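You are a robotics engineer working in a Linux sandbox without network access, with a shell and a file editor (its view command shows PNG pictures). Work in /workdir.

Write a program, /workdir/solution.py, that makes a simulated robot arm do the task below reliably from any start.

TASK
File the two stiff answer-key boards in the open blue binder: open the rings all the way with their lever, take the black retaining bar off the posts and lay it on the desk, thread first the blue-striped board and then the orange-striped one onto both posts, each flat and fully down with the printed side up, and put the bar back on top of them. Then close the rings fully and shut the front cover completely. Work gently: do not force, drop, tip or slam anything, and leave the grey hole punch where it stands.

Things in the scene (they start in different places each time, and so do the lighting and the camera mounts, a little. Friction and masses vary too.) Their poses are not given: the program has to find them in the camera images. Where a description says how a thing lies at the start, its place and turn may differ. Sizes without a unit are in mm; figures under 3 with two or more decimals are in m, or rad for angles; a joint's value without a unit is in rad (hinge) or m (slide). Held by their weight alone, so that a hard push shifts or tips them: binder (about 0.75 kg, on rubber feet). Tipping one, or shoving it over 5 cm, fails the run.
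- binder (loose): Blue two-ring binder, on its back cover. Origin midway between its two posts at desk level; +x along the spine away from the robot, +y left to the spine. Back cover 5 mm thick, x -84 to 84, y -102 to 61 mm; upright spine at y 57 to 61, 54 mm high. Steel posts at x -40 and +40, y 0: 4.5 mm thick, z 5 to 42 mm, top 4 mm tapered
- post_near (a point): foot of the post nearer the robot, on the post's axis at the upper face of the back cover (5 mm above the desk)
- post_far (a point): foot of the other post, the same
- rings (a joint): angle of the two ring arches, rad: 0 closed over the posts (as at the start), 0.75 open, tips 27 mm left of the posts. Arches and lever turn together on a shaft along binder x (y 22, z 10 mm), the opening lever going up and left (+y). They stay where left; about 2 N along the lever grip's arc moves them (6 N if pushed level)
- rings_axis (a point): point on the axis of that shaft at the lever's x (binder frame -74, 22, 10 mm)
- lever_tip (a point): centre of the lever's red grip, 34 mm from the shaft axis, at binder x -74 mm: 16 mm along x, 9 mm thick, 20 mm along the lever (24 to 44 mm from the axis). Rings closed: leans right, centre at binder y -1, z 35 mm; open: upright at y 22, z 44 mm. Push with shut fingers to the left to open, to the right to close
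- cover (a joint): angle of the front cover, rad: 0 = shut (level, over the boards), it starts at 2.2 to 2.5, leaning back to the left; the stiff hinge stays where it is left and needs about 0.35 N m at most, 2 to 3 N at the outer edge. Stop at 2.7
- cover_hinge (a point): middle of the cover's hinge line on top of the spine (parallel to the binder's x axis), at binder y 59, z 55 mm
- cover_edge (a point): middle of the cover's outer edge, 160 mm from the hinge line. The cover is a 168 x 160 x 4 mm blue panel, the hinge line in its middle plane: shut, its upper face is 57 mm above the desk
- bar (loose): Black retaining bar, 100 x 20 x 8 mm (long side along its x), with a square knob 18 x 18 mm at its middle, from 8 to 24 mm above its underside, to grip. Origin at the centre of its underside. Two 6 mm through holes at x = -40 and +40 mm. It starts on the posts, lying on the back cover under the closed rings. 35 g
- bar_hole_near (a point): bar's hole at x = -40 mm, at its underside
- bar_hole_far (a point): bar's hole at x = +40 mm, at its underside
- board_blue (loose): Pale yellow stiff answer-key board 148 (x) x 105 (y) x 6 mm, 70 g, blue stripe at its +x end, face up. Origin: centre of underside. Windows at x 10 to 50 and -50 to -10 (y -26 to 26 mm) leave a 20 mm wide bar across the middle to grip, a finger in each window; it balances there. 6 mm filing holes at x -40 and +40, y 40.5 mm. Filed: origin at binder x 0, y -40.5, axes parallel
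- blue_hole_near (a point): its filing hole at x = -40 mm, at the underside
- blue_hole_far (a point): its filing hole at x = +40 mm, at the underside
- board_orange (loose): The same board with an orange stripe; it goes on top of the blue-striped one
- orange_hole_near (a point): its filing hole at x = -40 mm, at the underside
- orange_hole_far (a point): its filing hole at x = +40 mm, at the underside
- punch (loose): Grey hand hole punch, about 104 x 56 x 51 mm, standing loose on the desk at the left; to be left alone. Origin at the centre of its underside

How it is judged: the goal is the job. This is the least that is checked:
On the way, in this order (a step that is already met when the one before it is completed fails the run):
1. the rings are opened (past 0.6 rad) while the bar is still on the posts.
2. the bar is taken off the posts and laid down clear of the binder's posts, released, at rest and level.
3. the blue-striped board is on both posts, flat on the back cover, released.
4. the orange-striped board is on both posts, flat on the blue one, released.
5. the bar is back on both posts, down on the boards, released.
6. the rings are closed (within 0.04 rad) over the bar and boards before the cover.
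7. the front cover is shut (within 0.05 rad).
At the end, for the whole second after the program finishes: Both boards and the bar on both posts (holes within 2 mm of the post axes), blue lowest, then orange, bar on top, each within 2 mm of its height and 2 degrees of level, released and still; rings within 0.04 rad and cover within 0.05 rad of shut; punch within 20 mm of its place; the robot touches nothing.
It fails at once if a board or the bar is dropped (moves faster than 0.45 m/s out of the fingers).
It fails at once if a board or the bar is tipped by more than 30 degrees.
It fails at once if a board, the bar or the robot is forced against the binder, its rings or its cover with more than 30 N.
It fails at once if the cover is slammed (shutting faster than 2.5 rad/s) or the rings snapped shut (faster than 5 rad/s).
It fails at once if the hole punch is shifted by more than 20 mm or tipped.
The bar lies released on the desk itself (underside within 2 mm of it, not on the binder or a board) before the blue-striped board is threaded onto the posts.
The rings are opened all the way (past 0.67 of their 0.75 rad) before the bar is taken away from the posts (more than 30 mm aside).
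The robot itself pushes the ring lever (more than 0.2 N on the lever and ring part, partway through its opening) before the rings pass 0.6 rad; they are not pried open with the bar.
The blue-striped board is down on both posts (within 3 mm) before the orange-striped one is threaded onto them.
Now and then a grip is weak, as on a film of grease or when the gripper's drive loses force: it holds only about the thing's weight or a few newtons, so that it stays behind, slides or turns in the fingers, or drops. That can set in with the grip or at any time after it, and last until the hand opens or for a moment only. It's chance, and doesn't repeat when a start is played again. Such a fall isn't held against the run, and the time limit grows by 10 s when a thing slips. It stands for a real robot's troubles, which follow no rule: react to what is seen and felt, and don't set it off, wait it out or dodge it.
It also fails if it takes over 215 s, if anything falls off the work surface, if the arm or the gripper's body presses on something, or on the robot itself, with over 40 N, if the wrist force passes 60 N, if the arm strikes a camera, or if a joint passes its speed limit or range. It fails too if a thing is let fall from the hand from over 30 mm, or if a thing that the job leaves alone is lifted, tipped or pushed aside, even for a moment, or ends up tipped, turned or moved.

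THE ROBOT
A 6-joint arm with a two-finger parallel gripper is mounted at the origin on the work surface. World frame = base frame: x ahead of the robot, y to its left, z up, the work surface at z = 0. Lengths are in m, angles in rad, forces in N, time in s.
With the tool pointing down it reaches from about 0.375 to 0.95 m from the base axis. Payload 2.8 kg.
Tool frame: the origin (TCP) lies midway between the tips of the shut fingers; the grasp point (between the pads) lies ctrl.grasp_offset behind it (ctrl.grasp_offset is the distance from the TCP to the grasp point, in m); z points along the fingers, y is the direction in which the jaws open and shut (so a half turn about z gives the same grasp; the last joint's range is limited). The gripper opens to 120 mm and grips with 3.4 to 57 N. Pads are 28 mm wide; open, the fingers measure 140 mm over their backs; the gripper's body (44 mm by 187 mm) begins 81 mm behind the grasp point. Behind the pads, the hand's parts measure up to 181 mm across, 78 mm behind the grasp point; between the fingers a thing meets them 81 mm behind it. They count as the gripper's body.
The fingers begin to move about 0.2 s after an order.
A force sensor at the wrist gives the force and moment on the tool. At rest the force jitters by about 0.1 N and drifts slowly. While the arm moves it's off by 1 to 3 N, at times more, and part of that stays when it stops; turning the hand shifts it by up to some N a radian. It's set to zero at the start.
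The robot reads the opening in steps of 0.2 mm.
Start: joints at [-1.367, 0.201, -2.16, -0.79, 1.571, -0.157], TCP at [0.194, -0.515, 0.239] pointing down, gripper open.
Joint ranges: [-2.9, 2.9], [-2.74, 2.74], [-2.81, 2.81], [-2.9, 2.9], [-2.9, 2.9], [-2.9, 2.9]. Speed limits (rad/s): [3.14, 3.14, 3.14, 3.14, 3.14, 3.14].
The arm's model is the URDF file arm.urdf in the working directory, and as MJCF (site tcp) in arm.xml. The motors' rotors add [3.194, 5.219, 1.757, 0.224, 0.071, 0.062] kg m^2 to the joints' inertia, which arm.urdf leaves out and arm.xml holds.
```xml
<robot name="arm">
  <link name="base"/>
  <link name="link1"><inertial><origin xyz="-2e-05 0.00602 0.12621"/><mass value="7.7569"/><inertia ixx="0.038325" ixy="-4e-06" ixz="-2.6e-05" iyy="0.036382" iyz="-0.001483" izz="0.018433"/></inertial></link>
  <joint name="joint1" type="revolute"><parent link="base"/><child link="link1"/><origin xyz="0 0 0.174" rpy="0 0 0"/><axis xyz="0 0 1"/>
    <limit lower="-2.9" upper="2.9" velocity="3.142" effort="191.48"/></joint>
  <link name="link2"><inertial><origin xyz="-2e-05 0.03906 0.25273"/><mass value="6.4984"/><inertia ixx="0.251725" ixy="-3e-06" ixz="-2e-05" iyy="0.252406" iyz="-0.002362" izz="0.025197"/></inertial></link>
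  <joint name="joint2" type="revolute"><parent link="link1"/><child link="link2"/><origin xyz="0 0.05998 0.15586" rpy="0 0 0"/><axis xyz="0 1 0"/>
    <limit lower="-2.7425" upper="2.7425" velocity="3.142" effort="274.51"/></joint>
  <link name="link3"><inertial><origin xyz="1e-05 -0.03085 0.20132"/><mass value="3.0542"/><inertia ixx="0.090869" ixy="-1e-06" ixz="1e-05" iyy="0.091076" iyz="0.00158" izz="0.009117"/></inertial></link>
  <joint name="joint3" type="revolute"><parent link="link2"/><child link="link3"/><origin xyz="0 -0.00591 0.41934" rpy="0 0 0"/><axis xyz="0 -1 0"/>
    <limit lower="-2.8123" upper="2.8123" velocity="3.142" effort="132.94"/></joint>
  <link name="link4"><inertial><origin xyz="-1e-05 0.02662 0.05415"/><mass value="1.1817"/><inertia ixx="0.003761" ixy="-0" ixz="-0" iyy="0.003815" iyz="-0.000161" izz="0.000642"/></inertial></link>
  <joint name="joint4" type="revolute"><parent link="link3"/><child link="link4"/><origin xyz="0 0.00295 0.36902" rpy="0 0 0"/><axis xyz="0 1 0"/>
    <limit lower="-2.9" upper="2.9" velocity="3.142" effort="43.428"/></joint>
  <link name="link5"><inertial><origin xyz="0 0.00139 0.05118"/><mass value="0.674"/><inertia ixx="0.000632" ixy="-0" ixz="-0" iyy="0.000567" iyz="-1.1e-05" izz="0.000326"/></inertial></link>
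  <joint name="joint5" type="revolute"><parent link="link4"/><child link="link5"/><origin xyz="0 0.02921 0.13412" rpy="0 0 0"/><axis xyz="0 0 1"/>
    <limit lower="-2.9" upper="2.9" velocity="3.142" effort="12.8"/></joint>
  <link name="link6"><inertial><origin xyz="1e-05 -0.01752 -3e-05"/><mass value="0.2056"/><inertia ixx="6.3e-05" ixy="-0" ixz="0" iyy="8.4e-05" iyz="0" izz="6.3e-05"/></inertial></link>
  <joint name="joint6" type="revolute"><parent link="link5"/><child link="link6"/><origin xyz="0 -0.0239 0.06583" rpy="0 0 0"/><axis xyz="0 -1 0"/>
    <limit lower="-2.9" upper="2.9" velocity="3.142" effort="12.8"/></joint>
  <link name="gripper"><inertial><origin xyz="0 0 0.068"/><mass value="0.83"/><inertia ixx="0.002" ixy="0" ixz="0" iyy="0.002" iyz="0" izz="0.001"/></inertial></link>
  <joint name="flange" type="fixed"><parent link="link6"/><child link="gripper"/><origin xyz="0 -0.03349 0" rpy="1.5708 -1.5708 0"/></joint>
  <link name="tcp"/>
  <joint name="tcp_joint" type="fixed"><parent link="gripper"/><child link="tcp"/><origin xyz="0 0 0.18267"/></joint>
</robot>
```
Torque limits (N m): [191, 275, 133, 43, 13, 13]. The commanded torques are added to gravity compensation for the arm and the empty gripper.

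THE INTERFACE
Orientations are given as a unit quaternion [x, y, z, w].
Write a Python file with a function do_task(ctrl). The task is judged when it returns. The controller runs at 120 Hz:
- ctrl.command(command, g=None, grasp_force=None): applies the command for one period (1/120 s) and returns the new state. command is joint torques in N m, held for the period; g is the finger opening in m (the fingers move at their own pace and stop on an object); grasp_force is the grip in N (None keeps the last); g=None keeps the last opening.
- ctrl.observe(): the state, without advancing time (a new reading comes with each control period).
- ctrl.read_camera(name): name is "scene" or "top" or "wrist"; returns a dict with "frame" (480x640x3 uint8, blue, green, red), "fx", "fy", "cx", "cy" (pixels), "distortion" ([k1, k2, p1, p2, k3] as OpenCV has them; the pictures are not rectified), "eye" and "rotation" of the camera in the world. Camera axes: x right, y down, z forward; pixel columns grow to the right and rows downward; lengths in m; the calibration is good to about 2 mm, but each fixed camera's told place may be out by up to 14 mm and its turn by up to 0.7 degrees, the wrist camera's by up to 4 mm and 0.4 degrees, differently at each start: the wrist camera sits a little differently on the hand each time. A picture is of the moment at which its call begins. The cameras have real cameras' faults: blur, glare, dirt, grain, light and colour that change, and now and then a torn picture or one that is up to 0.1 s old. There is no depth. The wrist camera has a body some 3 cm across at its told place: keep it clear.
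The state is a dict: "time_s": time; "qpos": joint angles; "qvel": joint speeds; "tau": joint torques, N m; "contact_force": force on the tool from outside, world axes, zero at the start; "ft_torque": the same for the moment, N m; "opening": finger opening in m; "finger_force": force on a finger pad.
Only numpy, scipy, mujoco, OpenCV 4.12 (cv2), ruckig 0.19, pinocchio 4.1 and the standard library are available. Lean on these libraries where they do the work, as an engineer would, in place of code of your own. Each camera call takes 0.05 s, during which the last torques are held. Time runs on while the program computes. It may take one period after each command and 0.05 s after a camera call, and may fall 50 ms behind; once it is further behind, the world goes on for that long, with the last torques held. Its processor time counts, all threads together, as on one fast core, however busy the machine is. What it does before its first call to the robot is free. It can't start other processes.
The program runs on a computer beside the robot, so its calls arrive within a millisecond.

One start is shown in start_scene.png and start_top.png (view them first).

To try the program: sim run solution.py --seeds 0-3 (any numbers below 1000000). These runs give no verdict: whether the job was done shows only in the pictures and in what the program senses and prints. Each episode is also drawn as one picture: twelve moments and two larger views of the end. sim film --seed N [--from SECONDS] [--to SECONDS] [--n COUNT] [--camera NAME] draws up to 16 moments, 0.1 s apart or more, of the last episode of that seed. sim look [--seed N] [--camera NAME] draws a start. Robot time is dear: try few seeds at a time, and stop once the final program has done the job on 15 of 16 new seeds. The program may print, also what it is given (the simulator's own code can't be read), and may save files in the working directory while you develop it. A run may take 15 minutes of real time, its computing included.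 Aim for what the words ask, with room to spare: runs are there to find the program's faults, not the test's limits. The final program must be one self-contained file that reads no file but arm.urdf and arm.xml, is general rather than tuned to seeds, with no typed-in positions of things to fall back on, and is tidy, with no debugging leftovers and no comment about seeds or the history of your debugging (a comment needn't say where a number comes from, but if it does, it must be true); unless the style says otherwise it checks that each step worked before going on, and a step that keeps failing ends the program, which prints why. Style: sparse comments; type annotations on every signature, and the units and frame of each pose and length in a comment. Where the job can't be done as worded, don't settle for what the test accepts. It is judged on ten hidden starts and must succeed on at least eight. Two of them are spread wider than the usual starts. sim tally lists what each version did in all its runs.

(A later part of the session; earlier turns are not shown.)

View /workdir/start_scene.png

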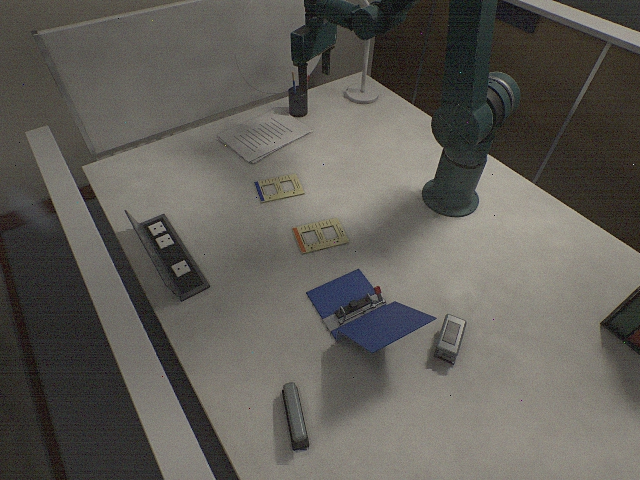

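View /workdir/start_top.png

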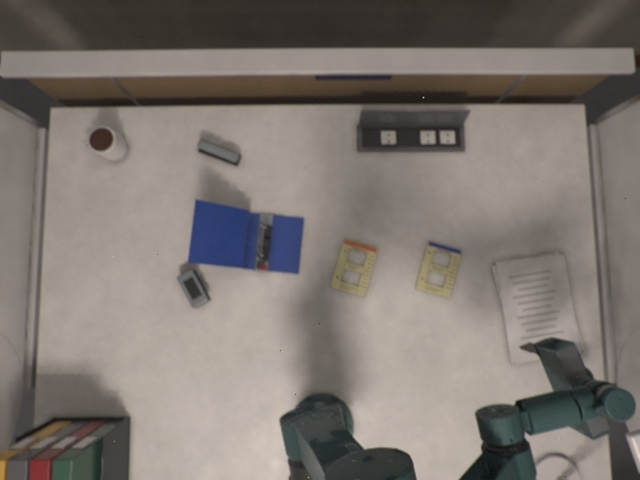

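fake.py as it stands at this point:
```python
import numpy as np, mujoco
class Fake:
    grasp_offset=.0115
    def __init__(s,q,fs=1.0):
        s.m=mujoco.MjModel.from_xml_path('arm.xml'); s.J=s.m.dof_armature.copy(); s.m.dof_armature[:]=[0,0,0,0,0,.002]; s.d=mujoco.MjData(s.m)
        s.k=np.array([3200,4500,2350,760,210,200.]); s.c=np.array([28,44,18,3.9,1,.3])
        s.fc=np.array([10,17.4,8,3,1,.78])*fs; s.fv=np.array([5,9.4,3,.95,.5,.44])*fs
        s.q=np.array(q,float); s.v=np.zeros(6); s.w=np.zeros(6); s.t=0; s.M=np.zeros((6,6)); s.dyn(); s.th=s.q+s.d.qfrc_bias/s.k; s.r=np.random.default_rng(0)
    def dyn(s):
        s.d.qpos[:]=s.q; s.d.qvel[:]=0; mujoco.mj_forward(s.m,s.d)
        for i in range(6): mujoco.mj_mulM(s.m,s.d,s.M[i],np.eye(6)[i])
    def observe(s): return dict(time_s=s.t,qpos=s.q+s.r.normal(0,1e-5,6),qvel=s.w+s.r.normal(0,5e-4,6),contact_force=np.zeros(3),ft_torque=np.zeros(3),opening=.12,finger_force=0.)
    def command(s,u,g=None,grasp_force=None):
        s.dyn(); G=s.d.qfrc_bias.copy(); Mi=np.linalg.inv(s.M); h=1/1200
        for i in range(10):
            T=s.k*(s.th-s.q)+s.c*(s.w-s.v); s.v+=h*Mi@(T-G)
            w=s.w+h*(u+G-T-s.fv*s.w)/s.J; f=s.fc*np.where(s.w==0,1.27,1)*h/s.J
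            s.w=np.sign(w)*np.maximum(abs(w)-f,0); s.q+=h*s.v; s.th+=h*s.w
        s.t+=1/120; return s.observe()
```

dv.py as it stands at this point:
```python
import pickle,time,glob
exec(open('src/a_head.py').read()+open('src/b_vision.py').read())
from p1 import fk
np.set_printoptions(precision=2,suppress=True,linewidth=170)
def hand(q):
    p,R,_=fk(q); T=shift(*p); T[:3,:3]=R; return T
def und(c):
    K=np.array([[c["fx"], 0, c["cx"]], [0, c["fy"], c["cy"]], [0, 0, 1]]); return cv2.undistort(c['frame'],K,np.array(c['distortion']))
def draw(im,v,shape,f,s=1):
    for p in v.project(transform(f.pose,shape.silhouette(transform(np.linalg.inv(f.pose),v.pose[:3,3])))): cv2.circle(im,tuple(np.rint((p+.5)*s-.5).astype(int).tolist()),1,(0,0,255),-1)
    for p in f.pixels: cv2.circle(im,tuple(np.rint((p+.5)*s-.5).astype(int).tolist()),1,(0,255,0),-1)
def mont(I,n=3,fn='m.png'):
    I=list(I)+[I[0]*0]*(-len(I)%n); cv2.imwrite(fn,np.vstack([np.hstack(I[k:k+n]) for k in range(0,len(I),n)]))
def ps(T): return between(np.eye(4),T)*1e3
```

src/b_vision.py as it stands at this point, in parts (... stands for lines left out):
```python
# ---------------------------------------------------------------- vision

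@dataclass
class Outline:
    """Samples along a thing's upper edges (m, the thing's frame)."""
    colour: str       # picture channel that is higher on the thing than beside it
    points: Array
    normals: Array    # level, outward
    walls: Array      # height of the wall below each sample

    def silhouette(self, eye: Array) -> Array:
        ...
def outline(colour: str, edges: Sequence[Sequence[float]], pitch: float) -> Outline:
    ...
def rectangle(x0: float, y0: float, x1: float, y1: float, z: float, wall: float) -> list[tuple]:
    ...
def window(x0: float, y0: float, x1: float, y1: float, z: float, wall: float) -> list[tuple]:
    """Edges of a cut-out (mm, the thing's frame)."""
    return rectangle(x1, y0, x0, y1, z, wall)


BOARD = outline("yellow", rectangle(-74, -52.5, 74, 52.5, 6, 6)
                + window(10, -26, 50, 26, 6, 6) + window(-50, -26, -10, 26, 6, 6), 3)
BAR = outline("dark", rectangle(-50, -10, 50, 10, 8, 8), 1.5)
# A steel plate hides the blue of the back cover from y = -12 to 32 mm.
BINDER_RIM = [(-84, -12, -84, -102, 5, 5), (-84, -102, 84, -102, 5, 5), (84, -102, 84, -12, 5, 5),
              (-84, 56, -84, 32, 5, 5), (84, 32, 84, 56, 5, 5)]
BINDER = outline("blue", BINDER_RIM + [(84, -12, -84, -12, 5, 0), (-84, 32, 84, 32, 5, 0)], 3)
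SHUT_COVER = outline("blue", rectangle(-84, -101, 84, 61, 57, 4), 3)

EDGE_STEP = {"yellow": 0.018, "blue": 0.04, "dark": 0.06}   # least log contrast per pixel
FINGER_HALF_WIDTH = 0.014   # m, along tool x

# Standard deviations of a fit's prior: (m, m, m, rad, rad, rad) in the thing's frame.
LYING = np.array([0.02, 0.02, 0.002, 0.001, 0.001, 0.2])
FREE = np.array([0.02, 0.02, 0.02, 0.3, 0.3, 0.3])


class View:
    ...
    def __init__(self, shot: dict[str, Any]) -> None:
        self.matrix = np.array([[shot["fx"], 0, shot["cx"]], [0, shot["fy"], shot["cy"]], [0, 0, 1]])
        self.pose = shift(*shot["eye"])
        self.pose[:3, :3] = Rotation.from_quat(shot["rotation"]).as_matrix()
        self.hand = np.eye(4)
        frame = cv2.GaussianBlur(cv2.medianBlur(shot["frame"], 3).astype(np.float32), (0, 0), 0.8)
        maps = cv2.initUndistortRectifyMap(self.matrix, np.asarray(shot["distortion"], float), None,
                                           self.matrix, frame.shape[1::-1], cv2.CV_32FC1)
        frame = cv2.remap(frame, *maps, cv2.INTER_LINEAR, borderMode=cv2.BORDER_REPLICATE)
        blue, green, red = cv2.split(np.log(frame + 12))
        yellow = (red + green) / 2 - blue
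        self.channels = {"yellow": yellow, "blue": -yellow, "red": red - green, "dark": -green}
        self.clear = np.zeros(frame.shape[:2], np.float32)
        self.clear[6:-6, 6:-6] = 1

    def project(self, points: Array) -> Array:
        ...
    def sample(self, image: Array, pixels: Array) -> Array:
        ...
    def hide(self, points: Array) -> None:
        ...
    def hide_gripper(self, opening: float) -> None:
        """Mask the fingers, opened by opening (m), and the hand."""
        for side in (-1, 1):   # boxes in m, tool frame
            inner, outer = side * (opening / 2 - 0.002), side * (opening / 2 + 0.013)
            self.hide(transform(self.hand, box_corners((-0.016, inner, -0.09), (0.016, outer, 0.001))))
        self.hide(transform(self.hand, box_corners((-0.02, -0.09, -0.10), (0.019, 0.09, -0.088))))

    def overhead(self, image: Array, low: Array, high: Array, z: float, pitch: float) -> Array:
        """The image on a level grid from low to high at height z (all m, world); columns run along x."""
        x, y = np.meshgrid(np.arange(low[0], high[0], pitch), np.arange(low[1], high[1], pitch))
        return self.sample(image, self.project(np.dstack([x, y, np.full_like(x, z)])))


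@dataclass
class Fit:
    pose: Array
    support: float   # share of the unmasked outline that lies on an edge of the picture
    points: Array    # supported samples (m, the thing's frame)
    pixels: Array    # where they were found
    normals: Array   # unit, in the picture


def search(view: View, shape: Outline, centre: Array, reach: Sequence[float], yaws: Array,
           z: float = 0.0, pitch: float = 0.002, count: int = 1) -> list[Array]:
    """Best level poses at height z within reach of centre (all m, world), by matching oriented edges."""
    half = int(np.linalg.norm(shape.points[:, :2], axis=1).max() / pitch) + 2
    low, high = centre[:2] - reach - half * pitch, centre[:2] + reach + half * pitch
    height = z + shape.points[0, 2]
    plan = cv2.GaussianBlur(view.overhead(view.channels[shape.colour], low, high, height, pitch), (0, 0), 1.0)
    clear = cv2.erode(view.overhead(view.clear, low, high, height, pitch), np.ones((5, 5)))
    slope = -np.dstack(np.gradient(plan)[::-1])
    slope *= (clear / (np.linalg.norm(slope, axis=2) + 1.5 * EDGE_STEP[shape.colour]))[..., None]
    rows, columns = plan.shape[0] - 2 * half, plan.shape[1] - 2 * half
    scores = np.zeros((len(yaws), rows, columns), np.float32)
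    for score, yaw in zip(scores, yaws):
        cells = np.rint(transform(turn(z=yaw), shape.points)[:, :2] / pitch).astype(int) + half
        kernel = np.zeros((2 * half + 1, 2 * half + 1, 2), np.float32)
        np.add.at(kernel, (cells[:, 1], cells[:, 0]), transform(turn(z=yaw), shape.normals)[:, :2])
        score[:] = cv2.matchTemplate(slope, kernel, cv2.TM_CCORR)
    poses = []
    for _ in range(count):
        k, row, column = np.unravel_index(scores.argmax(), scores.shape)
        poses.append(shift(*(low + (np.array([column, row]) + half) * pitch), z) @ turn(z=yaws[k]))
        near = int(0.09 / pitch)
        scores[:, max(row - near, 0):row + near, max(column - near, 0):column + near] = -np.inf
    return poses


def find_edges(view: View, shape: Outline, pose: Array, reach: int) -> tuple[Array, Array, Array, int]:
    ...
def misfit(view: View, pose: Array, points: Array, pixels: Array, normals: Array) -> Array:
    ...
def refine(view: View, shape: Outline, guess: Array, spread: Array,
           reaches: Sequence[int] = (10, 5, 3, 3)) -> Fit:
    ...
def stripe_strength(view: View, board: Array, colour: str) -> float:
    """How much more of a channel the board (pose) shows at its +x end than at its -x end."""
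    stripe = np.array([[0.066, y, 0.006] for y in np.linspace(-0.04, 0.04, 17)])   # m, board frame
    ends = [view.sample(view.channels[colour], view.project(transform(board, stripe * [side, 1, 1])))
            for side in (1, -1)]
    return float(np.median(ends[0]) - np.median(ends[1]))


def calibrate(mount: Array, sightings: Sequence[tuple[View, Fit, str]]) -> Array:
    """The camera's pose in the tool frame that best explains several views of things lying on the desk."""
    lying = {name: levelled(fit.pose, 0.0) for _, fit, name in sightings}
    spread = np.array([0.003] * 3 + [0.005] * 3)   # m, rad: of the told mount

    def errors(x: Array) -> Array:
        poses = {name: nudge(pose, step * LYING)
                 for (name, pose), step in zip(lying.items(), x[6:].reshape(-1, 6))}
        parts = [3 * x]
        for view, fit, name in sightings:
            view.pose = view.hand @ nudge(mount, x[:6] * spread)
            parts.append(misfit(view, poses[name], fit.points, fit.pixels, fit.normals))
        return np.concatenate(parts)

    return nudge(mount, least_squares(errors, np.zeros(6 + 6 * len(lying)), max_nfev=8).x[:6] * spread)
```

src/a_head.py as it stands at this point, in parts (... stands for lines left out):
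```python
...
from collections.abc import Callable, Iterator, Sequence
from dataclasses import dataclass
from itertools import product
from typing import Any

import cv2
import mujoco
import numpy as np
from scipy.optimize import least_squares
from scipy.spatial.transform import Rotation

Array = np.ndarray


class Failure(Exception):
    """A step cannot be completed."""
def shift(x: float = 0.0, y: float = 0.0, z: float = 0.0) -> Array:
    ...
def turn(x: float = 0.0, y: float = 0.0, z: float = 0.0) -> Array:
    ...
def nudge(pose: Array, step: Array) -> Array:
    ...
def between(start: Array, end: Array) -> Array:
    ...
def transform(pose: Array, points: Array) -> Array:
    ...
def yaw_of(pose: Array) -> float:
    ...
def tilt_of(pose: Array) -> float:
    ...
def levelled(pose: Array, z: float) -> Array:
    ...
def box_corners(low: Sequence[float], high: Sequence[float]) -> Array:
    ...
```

```bash
cd /workdir; python3 - <<'E'
s=open('src/b_vision.py').read()
a=s.index('# A steel plate'); b=s.index('SHUT_COVER')
s=s[:a]+'''# A steel plate hides the blue of the back cover from y = -10 to 30 mm.
BINDER_EDGES = [(-84, -12, -84, -102, 5, 5), (-84, -102, 84, -102, 5, 5), (84, -102, 84, -12, 5, 5),
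                (-84, 56, -84, 32, 5, 5), (84, 32, 84, 56, 5, 5), (-84, 30.2, 84, 30.2, 5, 0)]
BINDER = outline("blue", BINDER_EDGES, 3)
BINDER_FROM_AFAR = outline("blue", BINDER_EDGES + [(84, -10, -84, -10, 5, 0)], 3)
'''+s[b:]
s=s.replace('"dark": -green}','"dark": -frame[..., 1] / (frame[..., 1].mean() + 1)}').replace('"dark": 0.06}   # least log contrast per pixel','"dark": 0.03}   # least contrast per pixel')
s=s.replace('FINGER_HALF_WIDTH = 0.014   # m, along tool x\n','')
s=s.replace('FREE = np','HELD = np.array([0.002, 0.004, 0.004, 0.04, 0.02, 0.02])\nFREE = np')
a=s.index('    def overhead'); b=s.index('@dataclass\nclass Fit')
s=s[:a]+'''    def overhead(self, image: Array, plane: Array, reach: Array, pitch: float) -> Array:
        """The image on a grid over +-reach (m) of the xy plane of a pose; columns run along its x."""
        x, y = np.meshgrid(*(np.arange(-r, r, pitch) for r in reach))
        return self.sample(image, self.project(transform(plane, np.dstack([x, y, np.zeros_like(x)]))))


'''+s[b:]
a=s.index('def search'); b=s.index('    slope = -np.dstack')
s=s[:a]+'''def search(view: View, shape: Outline, guess: Array, reach: Sequence[float], yaws: Array,
           pitch: float = 0.002, count: int = 1) -> list[Array]:
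    """Poses that best match oriented edges, within reach (m) and yaws of guess in its own xy plane."""
    half = int(np.linalg.norm(shape.points[:, :2], axis=1).max() / pitch) + 2
    plane, extent = guess @ shift(z=shape.points[0, 2]), np.add(reach, half * pitch)
    plan = cv2.GaussianBlur(view.overhead(view.channels[shape.colour], plane, extent, pitch), (0, 0), 1.0)
    clear = cv2.erode(view.overhead(view.clear, plane, extent, pitch), np.ones((5, 5)))
'''+s[b:]
s=s.replace("poses.append(shift(*(low + (np.array([column, row]) + half) * pitch), z) @ turn(z=yaws[k]))","poses.append(guess @ shift(*(np.array([column, row]) * pitch - reach)) @ turn(z=yaws[k]))")
s=s.replace('def calibrate(','''def lever_frame(binder: Array, rings: float) -> Array:
    """World pose on the rings' shaft with z along the lever, for the binder's pose and the rings' angle."""
    return binder @ shift(-0.074, 0.022, 0.010) @ turn(x=RINGS_OPEN - rings)


def rings_angle(view: View, binder: Array) -> float:
    """The rings' angle (rad), from where the lever's red grip shows; NaN if it does not."""
    grip = box_corners((-0.008, -0.0045, 0.024), (0.008, 0.0045, 0.044))   # m, lever frame
    angles = np.arange(-0.15, 0.9, 0.005)
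    shapes = [view.project(transform(lever_frame(binder, angle), grip)).astype(np.float32) for angle in angles]
    x, y, width, height = cv2.boundingRect(np.vstack(shapes))
    x, y = max(x - 10, 0), max(y - 10, 0)
    red = view.channels["red"][y:y + height + 20, x:x + width + 20]
    low, high = np.percentile(red, [40, 93])
    blobs = cv2.findContours(np.uint8(red > (low + high) / 2), cv2.RETR_EXTERNAL, cv2.CHAIN_APPROX_NONE,
                             offset=(x, y))[0]
    if high - low < 0.15 or not blobs:
        return float("nan")
    seen = cv2.convexHull(max(blobs, key=cv2.contourArea)).astype(np.float32)
    hulls = [cv2.convexHull(shape) for shape in shapes]
    best = int(np.argmin([np.linalg.norm(centroid(hull) - centroid(seen)) for hull in hulls]))
    return float(angles[best]) if 0.7 < cv2.contourArea(seen) / cv2.contourArea(hulls[best]) < 1.3 else float("nan")


def centroid(polygon: Array) -> Array:
    moments = cv2.moments(polygon)
    return np.array([moments["m10"], moments["m01"]]) / (moments["m00"] + 1e-9)


def calibrate(''').replace('max_nfev=8','max_nfev=12')
s=s.replace('EDGE_STEP = ','RINGS_OPEN = 0.75   # rad\nEDGE_STEP = ',1)
open('src/b_vision.py','w').write(s)
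s=open('src/a_head.py').read()
s=s.replace('import numpy as np\n','import numpy as np\nimport ruckig\n')
open('src/a_head.py','w').write(s)
E
cat > src/c_arm.py <<'E'
# ---------------------------------------------------------------- arm

PERIOD = 1 / 120
DOWN = turn(x=np.pi)                 # tool pointing down, its x along the parent's x
ACROSS = turn(z=np.pi / 2) @ DOWN    # tool pointing down, jaws along the parent's x, camera on its +y side
METRES_PER_RADIAN = 0.18             # for timing turns like moves

Path = Callable[[float], Array]      # 0..1 -> tool pose


def line(start: Array, end: Array) -> Path:
    """Straight path between tool poses; the heading never passes through a half turn."""
    first, last = (np.r_[pose[:3, 3], Rotation.from_matrix((pose @ DOWN)[:3, :3]).as_euler("xyz")]
                   for pose in (start, end))

    def pose_at(s: float) -> Array:
        x, y, z, roll, pitch, yaw = first + s * (last - first)
        return shift(x, y, z) @ turn(z=yaw) @ turn(y=pitch) @ turn(x=roll) @ DOWN

    return pose_at


def timing(path: Path, speed: float) -> Iterator[float]:
    """Jerk-limited values of the path's parameter, one per period, at up to speed (m/s)."""
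    knots = [path(s) for s in np.linspace(0, 1, 9)]
    steps = np.array([between(a, b) for a, b in zip(knots, knots[1:])])
    length = max(np.linalg.norm(steps[:, :3], axis=1).sum(),
                 np.linalg.norm(steps[:, 3:], axis=1).sum() * METRES_PER_RADIAN, 1e-5)
    request, trajectory = ruckig.InputParameter(1), ruckig.Trajectory(1)
    request.target_position = [length]
    request.max_velocity, request.max_acceleration, request.max_jerk = [speed], [0.6], [3.5]
    ruckig.Ruckig(1).calculate(request, trajectory)
    for t in np.arange(0, trajectory.duration, PERIOD) + PERIOD:
        yield trajectory.at_time(min(t, trajectory.duration))[0][0] / length


class Arm:
    """Cartesian motion on top of a joint servo.

    The joints flex: qpos is the link's angle and qvel the motor's speed. The stiff loop is therefore
    closed on an estimate of the motor's angle, and only a slow integral on the link's.
    """

    def __init__(self, ctrl: Any) -> None:
        self.ctrl = ctrl
        self.model = mujoco.MjModel.from_xml_path("arm.xml")
        self.model.opt.gravity[:] = 0
        self.model.jnt_limited[:] = 0
        self.data = mujoco.MjData(self.model)
        inertia = self.model.dof_armature + [0.5, 0.5, 0.3, 0.03, 0.005, 0]
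        self.stiffness, self.damping = 55 ** 2 * inertia, 80 * inertia
        self.nominal_friction = np.array([10.0, 17.4, 8.0, 3.0, 1.0, 0.78])   # N m
        self.friction = self.nominal_friction.copy()
        self.state = ctrl.observe()
        self.q, self.speed = np.array(self.state["qpos"]), np.zeros(6)
        self.motor, self.integral = self.q.copy(), np.zeros(6)
        self.target = self.hand
        self.force, self.bias = np.zeros(3), np.zeros(3)   # N, world
        self.opening: float | None = None
        self.grip: float | None = None

    def kinematics(self, q: Array) -> tuple[Array, Array]:
        """Tool pose and its Jacobian (world axes)."""
        self.data.qpos[:] = q
        mujoco.mj_kinematics(self.model, self.data)
        mujoco.mj_comPos(self.model, self.data)
        pose, jacobian = shift(*self.data.site_xpos[0]), np.zeros((6, 6))
        pose[:3, :3] = self.data.site_xmat[0].reshape(3, 3)
        mujoco.mj_jacSite(self.model, self.data, jacobian[:3], jacobian[3:], 0)
        return pose, jacobian

    def solve(self, pose: Array, rounds: int = 2) -> Array:
        """Joint angles for a tool pose, near the present ones."""
        q = self.q.copy()
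        for _ in range(rounds):
            now, jacobian = self.kinematics(q)
            twist = Rotation.from_matrix(pose[:3, :3] @ now[:3, :3].T).as_rotvec()
            q += np.clip(np.linalg.solve(jacobian, np.r_[pose[:3, 3] - now[:3, 3], twist]), -0.3, 0.3)
        return q

    def wrist_allows(self, pose: Array) -> bool:
        """Whether the last joint can give the tool this pose's heading."""
        return abs(self.solve(shift(*pose[:3, 3]) @ DOWN, 20)[5] - yaw_of(pose)) < 2.7

    @property
    def hand(self) -> Array:
        """Measured tool pose."""
        return self.kinematics(self.state["qpos"])[0]

    @property
    def load(self) -> Array:
        """Force on the tool since the last tare (N, world)."""
        return self.force - self.bias

    def servo(self, q: Array) -> None:
        """Track the joint angles q for one period."""
        state = self.ctrl.observe()
        speed = (q - self.q) / PERIOD
        error = self.q - state["qpos"]
        direction = np.clip((speed + 3 * error) / 0.002, -1, 1)
        self.integral += PERIOD * (4 * error - self.integral)
        self.friction += 3 * PERIOD * self.stiffness * error * direction * (np.abs(speed) > 0.03)
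        self.friction = np.clip(self.friction, 0.5 * self.nominal_friction, 1.6 * self.nominal_friction)
        self.data.qpos[:], self.data.qvel[:] = state["qpos"], speed
        self.data.qacc[:] = np.clip((speed - self.speed) / PERIOD, -4, 4)
        mujoco.mj_inverse(self.model, self.data)
        torque = (self.data.qfrc_inverse + self.friction * (direction + 0.5 * speed)
                  + self.stiffness * (self.q - self.motor + self.integral)
                  + self.damping * ((speed + self.speed) / 2 - state["qvel"]))
        self.state = self.ctrl.command(torque, g=self.opening, grasp_force=self.grip)
        self.motor += PERIOD * (state["qvel"] + self.state["qvel"]) / 2
        self.motor += 6 * PERIOD * (self.state["qpos"] - self.motor)
        self.force += 0.25 * (self.state["contact_force"] - self.force)
        self.q, self.speed = q, speed

    def hold(self, duration: float) -> None:
        for _ in range(round(duration / PERIOD)):
            self.servo(self.q)

    def tare(self) -> None:
        self.hold(0.15)
        readings = []
        for _ in range(10):
            self.servo(self.q)
            readings.append(self.state["contact_force"])
        self.bias = np.mean(readings, axis=0)

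    def rest(self) -> None:
        """Settle and leave the arm to its joint friction, so that it stays put while nothing is commanded."""
        self.hold(0.3)
        self.state = self.ctrl.command(np.zeros(6))
        self.motor, self.integral = np.array(self.state["qpos"]), np.zeros(6)

    def follow(self, path: Path, speed: float, stop: Callable[[], bool] | None = None,
               supple: bool = False) -> float:
        """Run a path at speed (m/s) until stop(); returns the share done. A supple hand yields sideways."""
        give = np.zeros(2)   # m, world
        for s in timing(path, speed):
            if supple:
                side = self.load[:2]
                give = np.clip(give + 0.0015 * PERIOD * (side - np.clip(side, -1.2, 1.2)), -0.003, 0.003)
            self.target = shift(*give) @ path(s)
            q = self.solve(self.target)
            if np.any(np.abs(q) > self.model.jnt_range[:, 1] - 0.03) or np.abs(q - self.q).max() > 2.9 * PERIOD:
                self.hold(0.3)
                raise Failure("a move is beyond the joints' limits")
            self.servo(q)
            if stop and stop():
                return s
        return 1.0

    def move(self, pose: Array, speed: float = 0.3) -> None:
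        """Straight to a tool pose at speed (m/s)."""
        self.follow(line(self.target, pose), speed)

    def rise(self, z: float, speed: float = 0.15) -> None:
        """Straight up to at least z (m, world)."""
        if z > self.target[2, 3]:
            self.move(shift(z=z - self.target[2, 3]) @ self.target, speed)

    def press(self, pose: Array, speed: float, limit: float, supple: bool = False) -> bool:
        """Towards a tool pose at speed (m/s); True if a lasting force over limit (N) stopped the move."""
        heading = pose[:3, 3] - self.target[:3, 3]
        heading /= np.linalg.norm(heading) + 1e-9
        for _ in range(8):
            if self.follow(line(self.target, pose), speed, lambda: -self.load @ heading > limit, supple) == 1:
                return False
            self.hold(0.12)
            if -self.load @ heading > 0.6 * limit:
                break
        return True

    def set_fingers(self, opening: float, grip: float = 20.0) -> None:
        """Order an opening (m) and grip (N) without waiting."""
        self.opening, self.grip = opening, grip

    def await_fingers(self) -> None:
        self.hold(0.3)
        for _ in range(20):
            before = self.state["opening"]
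            self.hold(0.1)
            if abs(self.state["opening"] - before) < 0.0003:
                return


E
cat > src/d_task.py <<'E'
# ---------------------------------------------------------------- task

FINGER_HALF_WIDTH = 0.014   # m, along tool x
POST_TOP = 0.042            # m, world z
HOVER = POST_TOP + 0.004    # m, world z of an underside that clears the posts
CARRY = 0.024               # m, world z of an underside that clears the desk's and binder's boards
SAFE = 0.075                # m, world z of a TCP that clears all but the open cover
STAGE = shift(y=-0.026)     # binder frame: from over the posts to clear of them
HALF_TURN = turn(z=np.pi)


class Slip(Exception):
    """A thing is not in the fingers as it should be."""


@dataclass
class Part:
    name: str
    shape: Outline
    stripe: str | None   # picture channel of the stripe
    width: float         # m, between the fingers
    grip_height: float   # m, of the TCP above the underside
    hole_y: float        # m, own frame
    filed_z: float       # m, binder frame, of the underside when filed
    pose: Array
    home: Array          # pose of its place on the desk

    def filed(self, binder: Array) -> Array:
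        """Its pose on the posts of a binder (pose)."""
        return binder @ shift(0, -self.hole_y, self.filed_z)

    def holes(self, pose: Array) -> Array:
        """Its holes at the underside (m, world), were it at pose."""
        return transform(pose, np.array([[-0.04, self.hole_y, 0], [0.04, self.hole_y, 0]]))


def pushing_pose(plate: Array, hand: Array, side: int, length: float, thickness: float, overlap: float) -> Array:
    """Tool pose, turned as hand, whose shut fingers touch a hinged plate to push it along side * its y.

    The plate's pose has x on the hinge and z along the plate. The fingers reach overlap past its
    free edge; length, thickness and overlap are in m.
    """
    edge = transform(plate, np.array([0, -side * thickness / 2, length]))
    tip_leads = side * hand[:3, 2] @ plate[:3, 1] > 0
    corner = edge + overlap * (-plate[:3, 2] if tip_leads else hand[:3, 2])
    pose = hand.copy()
    pose[:3, 3] = corner - side * FINGER_HALF_WIDTH * hand[:3, 0]
    return pose


def free_place(view: View, binder: Array, boards: Sequence[Array]) -> Array:
    """Binder-frame pose for the bar on bare desk, in reach and off the boards' way, given their poses."""
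    reach, pitch = np.array([0.35, 0.35]), 0.004   # m, binder frame
    plan = cv2.GaussianBlur(view.overhead(view.channels["dark"], binder, reach, pitch), (0, 0), 1.2)
    clutter = cv2.dilate(np.hypot(*np.gradient(plan)), np.ones((19, 35)))
    stage = transform(binder, np.array([0, -0.066, 0]))
    ways = np.vstack([np.linspace(board[:3, 3], stage, 30) for board in boards])
    costs = {}
    for x, y in product(np.arange(-0.26, 0.261, 0.02), np.arange(-0.3, -0.039, 0.02)):
        ends = transform(binder, np.array([[x + dx, y, 0] for dx in (-0.05, 0, 0.05)]))
        beside_binder = abs(x) > 0.155 or y < -0.15
        off_way = np.linalg.norm(ends[:, None] - ways, axis=2).min() > 0.11
        if beside_binder and off_way and 0.41 < np.hypot(*ends[1, :2]) < 0.85:
            column, row = ((np.array([x, y]) + reach) / pitch).astype(int)
            costs[x, y] = np.hypot(x, y) + 10 * max(clutter[row, column] - 0.02, 0)
    if not costs:
        raise Failure("there is no free place on the desk for the bar")
    return shift(*min(costs, key=costs.get))


class Job:
    def __init__(self, ctrl: Any) -> None:
        self.ctrl = ctrl
        self.arm = Arm(ctrl)
        self.arm.rest()
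        self.mount = np.linalg.inv(self.arm.hand) @ View(ctrl.read_camera("wrist")).pose   # tool frame
        self.binder = np.eye(4)
        self.grasp = ACROSS   # the tool's turn in the frame of the thing being handled

    def log(self, text: str) -> None:
        print(f"{self.arm.state['time_s']:6.1f} s  {text}")

    # ------------------------------------------------------------ looking

    def pictures(self, count: int = 5) -> Iterator[View]:
        """Wrist pictures from where the arm is, taken as they are asked for."""
        self.arm.rest()
        for _ in range(count):
            state = self.ctrl.observe()
            view = View(self.ctrl.read_camera("wrist"))
            view.hand = self.arm.kinematics(state["qpos"])[0]
            view.pose = view.hand @ self.mount
            view.hide_gripper(state["opening"])
            yield view

    def measure(self, fit_in: Callable[[View], Fit | None], support: float = 0.5) -> tuple[View, Fit] | None:
        """A well supported fit that two pictures agree on."""
        fits: list[Fit] = []
        for view in self.pictures():
            fit = fit_in(view)
            if fit is None or fit.support < support:
                continue
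            for other in fits:
                step = between(fit.pose, other.pose)
                if np.abs(step / [0.0006, 0.0006, 0.0015, 0.03, 0.03, 0.01]).max() < 1:
                    fit.pose = nudge(fit.pose, step / 2)
                    return view, fit
            fits.append(fit)
        return None

    def sight(self, name: str, shape: Outline, guess: Array, reach: float, spread: Array = LYING) -> tuple[View, Fit]:
        """Measure a thing that lies within reach (m) of the pose guess."""
        yaws = np.linspace(-4 * reach, 4 * reach, 11)
        result = self.measure(
            lambda view: refine(view, shape, search(view, shape, guess, (reach, reach), yaws)[0], spread))
        if result is None:
            raise Failure(f"the wrist camera cannot make out the {name}")
        return result

    def survey(self) -> tuple[Part, Part, Part]:
        """Find the binder, calibrate the wrist camera, and return the blue board, the orange one and the bar."""
        for _ in range(3):
            try:
                return self.survey_once()
            except Failure as failure:
                reason = failure
                self.log(f"{failure}; looking again")
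                self.arm.rise(0.25)
                self.arm.move(shift(0.3, -0.45, 0.25) @ turn(z=-1) @ DOWN)   # out of the top camera's way
                self.arm.rest()
        raise reason

    def survey_once(self) -> tuple[Part, Part, Part]:
        top = View(self.ctrl.read_camera("top"))
        workspace, extent = shift(x=0.6), (0.25, 0.55)   # m, world
        binder = search(top, BINDER_FROM_AFAR, workspace, extent, np.arange(-0.9, 0.91, 0.06), 0.003)[0]
        boards = search(top, BOARD, workspace, extent, np.arange(-1.57, 1.57, 0.08), 0.003, 2)
        boards.sort(key=lambda pose: pose[1, 3])
        bar_place = free_place(top, binder, boards)

        sightings, found = [], {}
        rough = LYING * [1, 1, 3, 8, 8, 1]
        tours = [[(0.13, -1.6), (0.05, -1.6), (0.05, -0.2), (0.05, 1.2), (0.13, 1.2)], [(0.11, 1.5)]]   # m, rad
        for index, (pose, tour) in enumerate(zip(boards, tours)):
            for stop, (z, yaw) in enumerate(tour):
                self.arm.move(shift(*pose[:2, 3], z) @ turn(z=yaw) @ DOWN)
                view, fit = self.sight("board", BOARD, pose, 0.012 if stop else 0.05, rough)
                sightings.append((view, fit, f"board {index}"))
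                pose = levelled(fit.pose, 0.0)
            colour, pose = max(product(("blue", "red"), (pose, pose @ HALF_TURN)),
                               key=lambda guess: stripe_strength(view, guess[1], guess[0]))
            found[colour] = pose
        if len(found) < 2:
            raise Failure("the boards' stripes cannot be told apart")

        self.arm.move(binder @ shift(0, -0.06, 0.12) @ ACROSS)
        view, fit = self.sight("binder", BINDER, binder, 0.05, rough)
        sightings.append((view, fit, "binder"))
        self.binder = levelled(fit.pose, 0.0)
        self.mount = calibrate(self.mount, sightings)
        self.check_binder(0.012)
        return (Part("blue board", BOARD, "blue", 0.020, 0.0006, 0.0405, 0.005, found["blue"], found["blue"]),
                Part("orange board", BOARD, "red", 0.020, 0.0006, 0.0405, 0.011, found["red"], found["red"]),
                Part("bar", BAR, None, 0.018, 0.011, 0.0, 0.017, self.binder @ shift(z=0.005),
                     self.binder @ bar_place))

    def check_binder(self, reach: float = 0.008, grasp: Array = ACROSS) -> None:
        """Measure the binder, within reach (m) of its last place, from the side that it is worked from."""
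        self.arm.rise(SAFE)
        self.arm.move(self.binder @ shift(0, -0.04, SAFE) @ grasp)
        fit = self.sight("binder", BINDER, levelled(self.binder, 0.0), reach)[1]
        self.binder = levelled(fit.pose, fit.pose[2, 3])

    def read_rings(self) -> float:
        """The rings' angle (rad)."""
        self.check_binder()
        angles = [rings_angle(view, self.binder) for view in self.pictures(3)]
        if np.isnan(angles).all():
            raise Failure("the wrist camera cannot make out the lever")
        return float(np.nanmedian(angles))

    def fit_part(self, view: View, part: Part, guesses: Sequence[Array], spread: Array) -> Fit | None:
        """The best fit from any of the guessed poses that shows the part's stripe."""
        fits = [refine(view, part.shape, guess, spread) for guess in guesses]
        fits = [fit for fit in fits if not part.stripe or stripe_strength(view, fit.pose, part.stripe) > 0.15]
        return max(fits, key=lambda fit: len(fit.points), default=None)

    def grasp_for(self, part: Part) -> Array:
        """The tool's turn in the part's frame: camera on the holes' side where the wrist allows."""
        return ACROSS if self.arm.wrist_allows(part.pose @ ACROSS) else HALF_TURN @ ACROSS

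    def locate(self, part: Part) -> None:
        """Measure the part where it is believed to lie, and look around for it if it is not there."""
        self.arm.set_fingers(part.width + 0.02)
        self.look_over(part, SAFE)
        if self.settle_on(part):
            return
        self.log(f"the {part.name} is not where it was expected")
        self.arm.set_fingers(0.12)
        for near in (part.pose, part.filed(self.binder) @ STAGE, part.home):
            part.pose = near = levelled(near, 0.005)
            self.look_over(part, 0.14)
            leans = (0.0, 0.2, 0.4) if part.stripe else (0.0,)
            fits = []
            for view in self.pictures(2):
                guesses = [pose for lean in leans
                           for pose in search(view, part.shape, near @ shift(z=0.05 * lean) @ turn(x=lean),
                                              (0.1, 0.1), np.arange(-0.8, 0.81, 0.06), count=2)]
                fits.append(self.fit_part(view, part, guesses, FREE if part.stripe else HELD * 3))
            best = max(filter(None, fits), key=lambda fit: fit.support, default=None)
            if best and best.support > 0.4:
                part.pose = best.pose
                self.look_over(part, SAFE + 0.01)
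                if self.settle_on(part):
                    self.arm.set_fingers(part.width + 0.02)
                    return
        raise Failure(f"the {part.name} cannot be found")

    def look_over(self, part: Part, z: float) -> None:
        """Bring the TCP to height z (m, world) with the part in full view."""
        self.grasp = self.grasp_for(part)
        self.arm.rise(SAFE)
        back = shift(x=0.0 if part.stripe else -0.03)   # m, tool frame
        self.arm.move(levelled(part.pose, z) @ self.grasp @ back)

    def settle_on(self, part: Part) -> bool:
        """Update the part's pose from the wrist camera, if it lies near that pose."""
        guess = part.pose
        spread = FREE if part.stripe else HELD * 2

        def fit_in(view: View) -> Fit | None:
            coarse = search(view, part.shape, guess, (0.01, 0.01), np.linspace(-0.06, 0.06, 5))
            return self.fit_part(view, part, [guess, *coarse], spread)

        result = self.measure(fit_in, 0.45)
        if result:
            part.pose = result[1].pose
        return result is not None

    # ------------------------------------------------------------ carrying

    def holding(self, part: Part) -> bool:
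        return abs(self.arm.state["opening"] - part.width) < 0.003

    def over_binder(self, part: Part) -> bool:
        """Whether any of the part is near the posts or rings."""
        points = transform(np.linalg.inv(self.binder) @ part.pose, part.shape.points)   # m, binder frame
        return bool(np.any((np.abs(points[:, 0]) < 0.1) & (points[:, 1] > -0.015) & (points[:, 1] < 0.07)))

    def pick(self, part: Part) -> Array:
        """Grip the part and lift it clear; returns its pose in the tool frame."""
        arm = self.arm
        self.grasp = self.grasp_for(part)
        on_desk = tilt_of(part.pose) < 0.04 and part.pose[2, 3] < 0.003
        if tilt_of(part.pose) < 0.04:
            part.pose = levelled(part.pose, part.pose[2, 3])
        grip = part.pose @ shift(z=part.grip_height) @ self.grasp
        arm.set_fingers(part.width + 0.018)
        arm.move(grip @ shift(z=(grip[2, 3] - SAFE) / -grip[2, 2]))
        arm.await_fingers()
        arm.tare()
        if arm.press(grip @ shift(z=-0.016), 0.08, 6.0) or arm.press(grip @ shift(z=-0.003), 0.03, 4.0):
            raise Slip(f"the fingers met something on the way to the {part.name}")
        if on_desk and part.stripe:
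            if arm.press(grip @ shift(z=0.003), 0.008, 2.5):
                grip[2, 3] = arm.hand[2, 3] + part.grip_height
            arm.move(grip, 0.02)
        elif arm.press(grip, 0.01, 2.5):
            arm.move(arm.target @ shift(z=-0.001), 0.02)
        arm.set_fingers(0.0, 35.0)
        arm.await_fingers()
        if not self.holding(part):
            raise Slip(f"the fingers missed the {part.name}")

        held = np.linalg.inv(part.pose @ shift(z=part.grip_height) @ self.grasp) @ part.pose
        part.pose = arm.target @ held
        if tilt_of(part.pose) > 0.04:
            corners = transform(part.pose, part.shape.points - [0, 0, part.shape.points[0, 2]])
            level = levelled(part.pose, corners[:, 2].max())
            level[:2, 3] += (part.holes(part.pose) - part.holes(level)).mean(axis=0)[:2]
            self.carry(part, held, level, 0.03)
        near_posts = self.over_binder(part)
        z = max(HOVER if near_posts else CARRY, part.pose[2, 3] + 0.005)
        self.carry(part, held, levelled(part.pose, z), 0.03 if near_posts else 0.06, supple=near_posts)
        held = self.in_hand(part, held)
        if near_posts:
            self.carry(part, held, self.staged(part, z), 0.08)
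        return held

    def staged(self, part: Part, z: float) -> Array:
        """The part's pose at height z (m, world), lined up with the posts and just clear of them."""
        return levelled(part.filed(self.binder) @ STAGE, z)

    def carry(self, part: Part, held: Array, pose: Array, speed: float, supple: bool = False) -> None:
        """Take the part, at held in the tool frame, straight to a pose at speed (m/s)."""
        arm = self.arm
        path = line(arm.target, pose @ np.linalg.inv(held))
        lost_at: list[Array] = []

        def watch() -> bool:
            if not lost_at and not self.holding(part):
                lost_at.append(arm.target @ held)
            return speed < 0.05 and (bool(lost_at) or np.linalg.norm(arm.load) > 12)

        done = arm.follow(path, speed, watch, supple)
        part.pose = lost_at[0] if lost_at else arm.target @ held
        if lost_at:
            raise Slip(f"the {part.name} slipped out of the fingers")
        if done < 1:
            raise Slip(f"the {part.name} is caught")

    def in_hand(self, part: Part, held: Array) -> Array:
        """Measure the part's pose in the tool frame, expected to be held."""
        result = self.measure(lambda view: self.fit_part(view, part, [view.hand @ held], HELD), 0.45)
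        if result is None or not self.holding(part):
            raise Slip(f"the {part.name} is not seen in the fingers")
        seen = np.linalg.inv(result[0].hand) @ result[1].pose
        step = between(np.linalg.inv(shift(z=part.grip_height) @ self.grasp), seen)
        if np.abs(step / [0.003, 0.005, 0.0035, 0.06, 0.06, 0.06]).max() > 1:
            raise Slip(f"the {part.name} has moved in the fingers")
        return seen

    def release(self, part: Part) -> None:
        self.arm.set_fingers(part.width + 0.016)
        self.arm.await_fingers()
        self.arm.move(self.arm.target @ shift(z=-0.015), 0.06)
        self.arm.rise(SAFE)

    def lay_down(self, part: Part, held: Array) -> None:
        """Set the part, at held in the tool frame, on its place on the desk."""
        arm = self.arm
        self.carry(part, held, levelled(part.home, max(part.pose[2, 3], CARRY)), 0.15)
        down = levelled(part.home, 0.0) @ np.linalg.inv(held)
        arm.tare()
        if not arm.press(shift(z=0.008) @ down, 0.03, 3.0):
            arm.press(shift(z=-0.004) @ down, 0.01, 2.5)
        part.pose = levelled(part.home, 0.0)
        self.release(part)

    def thread(self, part: Part, held: Array) -> None:
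        """Lower the part, at held in the tool frame, down both posts and let go."""
        arm = self.arm
        filed = part.filed(self.binder)
        self.carry(part, held, self.staged(part, max(part.pose[2, 3], CARRY)), 0.15)
        self.carry(part, held, self.staged(part, HOVER), 0.1)
        for dx, dy in ((0, 0), (0, 0.0015), (0, -0.0015), (0.0015, 0), (-0.0015, 0)):   # m, binder frame
            aim = filed @ shift(dx, dy)
            self.carry(part, held, levelled(aim, HOVER), 0.08)
            held = self.in_hand(part, held)
            arm.move(levelled(aim, HOVER - 0.001) @ np.linalg.inv(held), 0.02)
            arm.tare()
            for z, speed in ((POST_TOP - 0.008, 0.01), (filed[2, 3] + 0.003, 0.022), (filed[2, 3] - 0.003, 0.008)):
                drop = z - (arm.target @ held)[2, 3]
                if arm.press(shift(z=drop) @ arm.target, speed, 3.0, supple=True):
                    break
            part.pose = arm.hand @ held
            if part.pose[2, 3] < filed[2, 3] + 0.004 or not self.holding(part):
                part.pose = filed
                self.release(part)
                return
            self.log(f"the {part.name} stopped {1000 * (part.pose[2, 3] - filed[2, 3]):.0f} mm short")
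            self.carry(part, held, levelled(part.pose, HOVER), 0.03, supple=True)
        raise Slip(f"the {part.name} does not go down the posts")

    def recover(self, part: Part) -> None:
        """Empty the hand, laying down whatever is still in it."""
        if self.holding(part):
            held = np.linalg.inv(shift(z=part.grip_height) @ self.grasp)
            try:
                if self.over_binder(part):
                    self.carry(part, held, levelled(part.pose, HOVER + 0.012), 0.03, supple=True)
                    self.carry(part, held, self.staged(part, HOVER + 0.012), 0.06)
                self.lay_down(part, held)
                return
            except Slip as slip:
                if self.holding(part):
                    raise Failure(str(slip)) from slip
        self.arm.rise(SAFE, 0.05)

    # ------------------------------------------------------------ steps

    def is_filed(self, part: Part) -> bool:
        error = part.holes(part.pose) - part.holes(part.filed(self.binder))
        return bool(np.abs(error / [0.0025, 0.0025, 0.004]).max() < 1) and tilt_of(part.pose) < 0.05

    def take_off(self, bar: Part) -> None:
        bar.pose = self.binder @ shift(z=0.005)
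        for _ in range(5):
            try:
                self.lay_down(bar, self.pick(bar))
            except Slip as slip:
                self.log(str(slip))
                self.recover(bar)
            self.locate(bar)
            if np.linalg.norm(bar.pose[:2, 3] - bar.home[:2, 3]) < 0.015 and abs(bar.pose[2, 3]) < 0.004:
                self.log("the bar lies on the desk")
                return
        raise Failure("the bar could not be laid on the desk")

    def file(self, part: Part) -> None:
        for _ in range(5):
            self.check_binder(grasp=self.grasp_for(part))
            self.locate(part)
            if self.is_filed(part):
                break
            try:
                self.thread(part, self.pick(part))
            except Slip as slip:
                self.log(str(slip))
                self.recover(part)
            self.locate(part)
            if self.is_filed(part):
                break
        else:
            raise Failure(f"the {part.name} could not be filed")
        self.log(f"the {part.name} is filed")

    def work_lever(self, opening: bool) -> None:
        """Push the lever along its arc to the open or the closed stop."""
        arm = self.arm
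        side, goal, limit = (1, RINGS_OPEN, 4.5) if opening else (-1, 0.0, 8.0)   # -, rad, N
        arm.set_fingers(0.0)
        rings = self.read_rings()
        for attempt in range(4):
            hand = self.binder @ turn(x=0.4) @ ACROSS   # leaning away from the spine
            start, near, end = rings - side * 0.13, goal - side * 0.12, goal + side * (0.04 + 0.02 * attempt)

            def arc(first: float, last: float) -> Path:
                return lambda s: pushing_pose(lever_frame(self.binder, first + s * (last - first)), hand,
                                              side, 0.044, 0.009, 0.007)

            begin = arc(start, near)(0)
            arm.move(shift(z=SAFE - begin[2, 3]) @ begin)
            arm.tare()
            if not arm.press(begin, 0.04, 4.0):
                arm.tare()
                if arm.follow(arc(start, near), 0.025, lambda: np.linalg.norm(arm.load) > 9) == 1:
                    arm.follow(arc(near, end), 0.006, lambda: np.linalg.norm(arm.load) > limit + attempt)
                    arm.hold(0.1)
                arm.move(arm.target @ shift(x=-side * 0.003), 0.03)
            arm.move(arm.target @ shift(z=-0.02), 0.08)
            rings = self.read_rings()
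            self.log(f"the rings are at {rings:.3f} rad")
            if side * (goal - rings) < (0.04 if opening else 0.025):
                return
        raise Failure(f"the rings do not {'open' if opening else 'close'} fully")

    def cover_path(self, first: float, last: float) -> Path:
        """The fingers behind the cover's edge as it swings between two angles (rad)."""
        def pose_at(s: float) -> Array:
            angle = first + s * (last - first)
            plate = self.binder @ shift(0, 0.059, 0.055) @ turn(x=np.pi / 2 - angle)
            return pushing_pose(plate, self.binder @ turn(x=0.1 - 0.28 * angle) @ ACROSS, -1, 0.160, 0.004, 0.016)

        return pose_at

    def shut_cover(self) -> None:
        arm = self.arm
        above = 0.25   # m, world z of a TCP that clears the upright cover
        for start in (2.65, 2.65, 2.65):
            begin = self.cover_path(start, 0)(0)
            ready = begin @ shift(z=-0.05)
            arm.rise(above, 0.3)
            arm.move(shift(z=above - ready[2, 3]) @ ready)
            arm.move(ready, 0.2)
            arm.tare()
            if not arm.press(begin, 0.06, 5.0):
                if arm.follow(self.cover_path(start, 0.1), 0.08, lambda: np.linalg.norm(arm.load) > 16) == 1:
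                    arm.tare()
                    arm.follow(self.cover_path(0.1, -0.03), 0.012, lambda: arm.load[2] > 6)
                    arm.hold(0.1)
            arm.move(arm.target @ shift(z=-0.04), 0.1)
            if arm.target[2, 3] < 0.12 and self.cover_is_shut():
                self.log("the cover is shut")
                return
        raise Failure("the cover does not shut")

    def cover_is_shut(self) -> bool:
        self.arm.move(self.binder @ shift(0, -0.08, 0.16) @ ACROSS)
        result = self.measure(lambda view: refine(view, SHUT_COVER, self.binder, FREE, (16, 10, 5, 3)))
        return result is not None and tilt_of(result[1].pose) < 0.035

    def run(self) -> None:
        blue, orange, bar = self.survey()
        self.work_lever(opening=True)
        self.take_off(bar)
        for part in (blue, orange, bar):
            self.file(part)
        self.work_lever(opening=False)
        self.shut_cover()


def do_task(ctrl: Any) -> None:
    job = Job(ctrl)
    try:
        job.run()
    except Failure as failure:
        job.log(f"giving up: {failure}")
    job.arm.rest()
E
cat > src/z_dev.py <<'E'


# ---- dev instrumentation
import pickle, os, time as _t, traceback
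np.set_printoptions(precision=2,suppress=True,linewidth=170)
_do=do_task; _L=[];_P=[];_M=[]; _J=[]
def _ps(T): return between(np.eye(4),T)*1e3
_s=Arm.servo
def _servo(self,q):
    q0=self.q; _s(self,q); s=self.state
    if _HOOK: _HOOK(self)
    _L.append(np.r_[s['time_s'],q,s['qpos'],self.load,s['opening'],s['finger_force'],self.friction,s['ft_torque']])
Arm.servo=_servo
_HOOK=None
_vi=View.__init__
def _vinit(self,shot):
    _vi(self,shot); self.shot=shot; self.idx=len(_P); self.rec=dict(shot=shot,t=_L[-1][0] if _L else 0,fits=[]); _P.append(self.rec)
View.__init__=_vinit
_r=refine
def refine(view,shape,guess,spread,*a):
    f=_r(view,shape,guess,spread,*a); view.rec.update(pose=view.pose,hand=view.hand,op=_L[-1][16]); view.rec['fits'].append((shape.colour,len(shape.points),guess,f.pose,f.support,f.pixels)); return f
_ra=rings_angle
def rings_angle(view,b):
    a=_ra(view,b); view.rec.update(pose=view.pose,hand=view.hand,rings=a,binder=b); return a
_m=Job.measure
def _meas(self,*a,**k):
    import sys
    n=len(_P); r=_m(self,*a,**k); who=sys._getframe(1).f_code.co_name
    ref=np.linalg.inv(r[0].hand@np.linalg.inv(self.grasp)) if r and who=='in_hand' else np.linalg.inv(self.binder) if who!='sight' else np.eye(4)
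    _M.append(f"{self.arm.state['time_s']:6.1f} pic{n}+{len(_P)-n} {who} "+(f"{_ps(ref@r[1].pose)} {r[1].support:.2f}" if r else 'NONE')); return r
Job.measure=_meas
_lg=Job.log
def _log(self,t): _lg(self,t); _M.append(f"{self.arm.state['time_s']:6.1f} ** {t}")
Job.log=_log
_pr=Arm.press
def _press(self,*a,**k):
    r=_pr(self,*a,**k)
    if r: _M.append(f"{self.state['time_s']:6.1f} contact z={self.hand[2,3]*1e3:.2f} F={self.load}")
    return r
Arm.press=_press
_c=calibrate
def calibrate(m,s):
    r=_c(m,s); _M.append(f'mount {between(m,r)*1e3}'); return r
def do_task(ctrl):
    try: _do(ctrl)
    except Exception: traceback.print_exc(); print(traceback.format_exc())
    finally:
        tag='%.0f_%.0f'%tuple(_P[1]['shot']['eye'][:2]*1e4); print('tag',tag)
        pickle.dump((np.array(_L),_P,_M),open(f'd/r_{tag}.pkl','wb')); open(f'd/r_{tag}.txt','w').write('\n'.join(_M)+'\n')
E
cat > mk.sh <<'E'
cat src/a_head.py src/b_vision.py src/c_arm.py src/d_task.py > solution.py; cat solution.py src/z_dev.py > dev.py
E
sh mk.sh; cat > t2.py <<'E'
from solution import *; from fake import Fake; import time
np.set_printoptions(precision=3,suppress=True)
for bx,by,yaw in((.48,.03,-.2),(.68,.25,.2),(.47,.26,-.2)):
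  c=Fake([-1.367, 0.201, -2.16, -0.79, 1.571, -0.157]); a=Arm(c); j=Job.__new__(Job); j.arm=a; j.binder=shift(bx,by)@turn(z=yaw)
  a.move(shift(.5,-.3,.13)@turn(z=-1.6)@DOWN); a.move(j.binder@shift(0,-.04,.075)@ACROSS); print(c.t,a.q,between(a.hand,a.target)*1e3)
  a.move(pushing_pose(lever_frame(j.binder,-.13),j.binder@turn(x=.4)@ACROSS,1,.044,.009,.007)); print(a.q,(np.linalg.inv(j.binder)@a.target)[:3,3])
  a.move(pushing_pose(lever_frame(j.binder,.88),j.binder@turn(x=.4)@ACROSS,-1,.044,.009,.007)); print(a.q,(np.linalg.inv(j.binder)@a.target)[:3,3])
  a.move(j.cover_path(2.65,0)(0)); print(a.q,(np.linalg.inv(j.binder)@a.target)[:3,3]);t=c.t
  a.follow(j.cover_path(2.65,0),.08); print(c.t-t,a.q,(np.linalg.inv(j.binder)@a.target)[:3,3],a.friction)
E
python3 t2.py
```

```text
4.433333333333343 [-0.203  0.573 -2.468 -1.471  1.571 -1.574] [ 0.01  -0.088  0.073  0.196 -0.225 -0.107]
[-0.406  0.857 -2.66  -1.86   1.962 -1.794] [-0.074 -0.025  0.023]
[-0.218  0.779 -2.653 -1.853  1.971 -1.591] [-0.074  0.048  0.052]
[ 0.462  0.62  -1.846 -0.464  1.079 -0.799] [-0.     0.203  0.108]
5.091666666666415 [-0.322  0.63  -2.483 -1.531  1.67  -1.694] [ 0.    -0.071  0.058] [ 9.802 12.737  9.726  2.973  1.042  0.789]
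4.675000000000022 [ 0.177  0.812 -1.724 -0.965  1.571 -1.594] [ 0.192 -0.147  0.26   0.485 -0.184 -0.322]
[ 0.052  0.855 -1.954 -1.176  1.966 -1.731] [-0.074 -0.025  0.023]
[ 0.166  0.81  -1.955 -1.179  1.971 -1.608] [-0.074  0.048  0.052]
[ 0.666  0.973 -1.178 -0.257  1.006 -1.011] [0.    0.203 0.108]
5.09166666666639 [ 0.1    0.839 -1.733 -0.991  1.67  -1.671] [ 0.    -0.071  0.058] [10.95  16.927  4.057  2.851  1.048  0.786]
4.433333333333343 [ 0.277  0.594 -2.356 -1.38   1.571 -1.094] [ 0.023 -0.044  0.076  0.037 -0.297 -0.189]
[ 0.187  1.034 -2.559 -2.18   1.94  -1.154] [-0.074 -0.025  0.023]
[ 0.342  0.9   -2.462 -2.006  1.911 -0.992] [-0.074  0.048  0.052]
Traceback (most recent call last):
  File "/workdir/t2.py", line 8, in <module>
    a.move(j.cover_path(2.65,0)(0)); print(a.q,(np.linalg.inv(j.binder)@a.target)[:3,3]);t=c.t
    ~~~~~~^^^^^^^^^^^^^^^^^^^^^^^^^
  File "/workdir/solution.py", line 462, in move
    self.follow(line(self.target, pose), speed)
    ~~~~~~~~~~~^^^^^^^^^^^^^^^^^^^^^^^^^^^^^^^^
  File "/workdir/solution.py", line 454, in follow
    raise Failure("a move is beyond the joints' limits")
solution.Failure: a move is beyond the joints' limits
```

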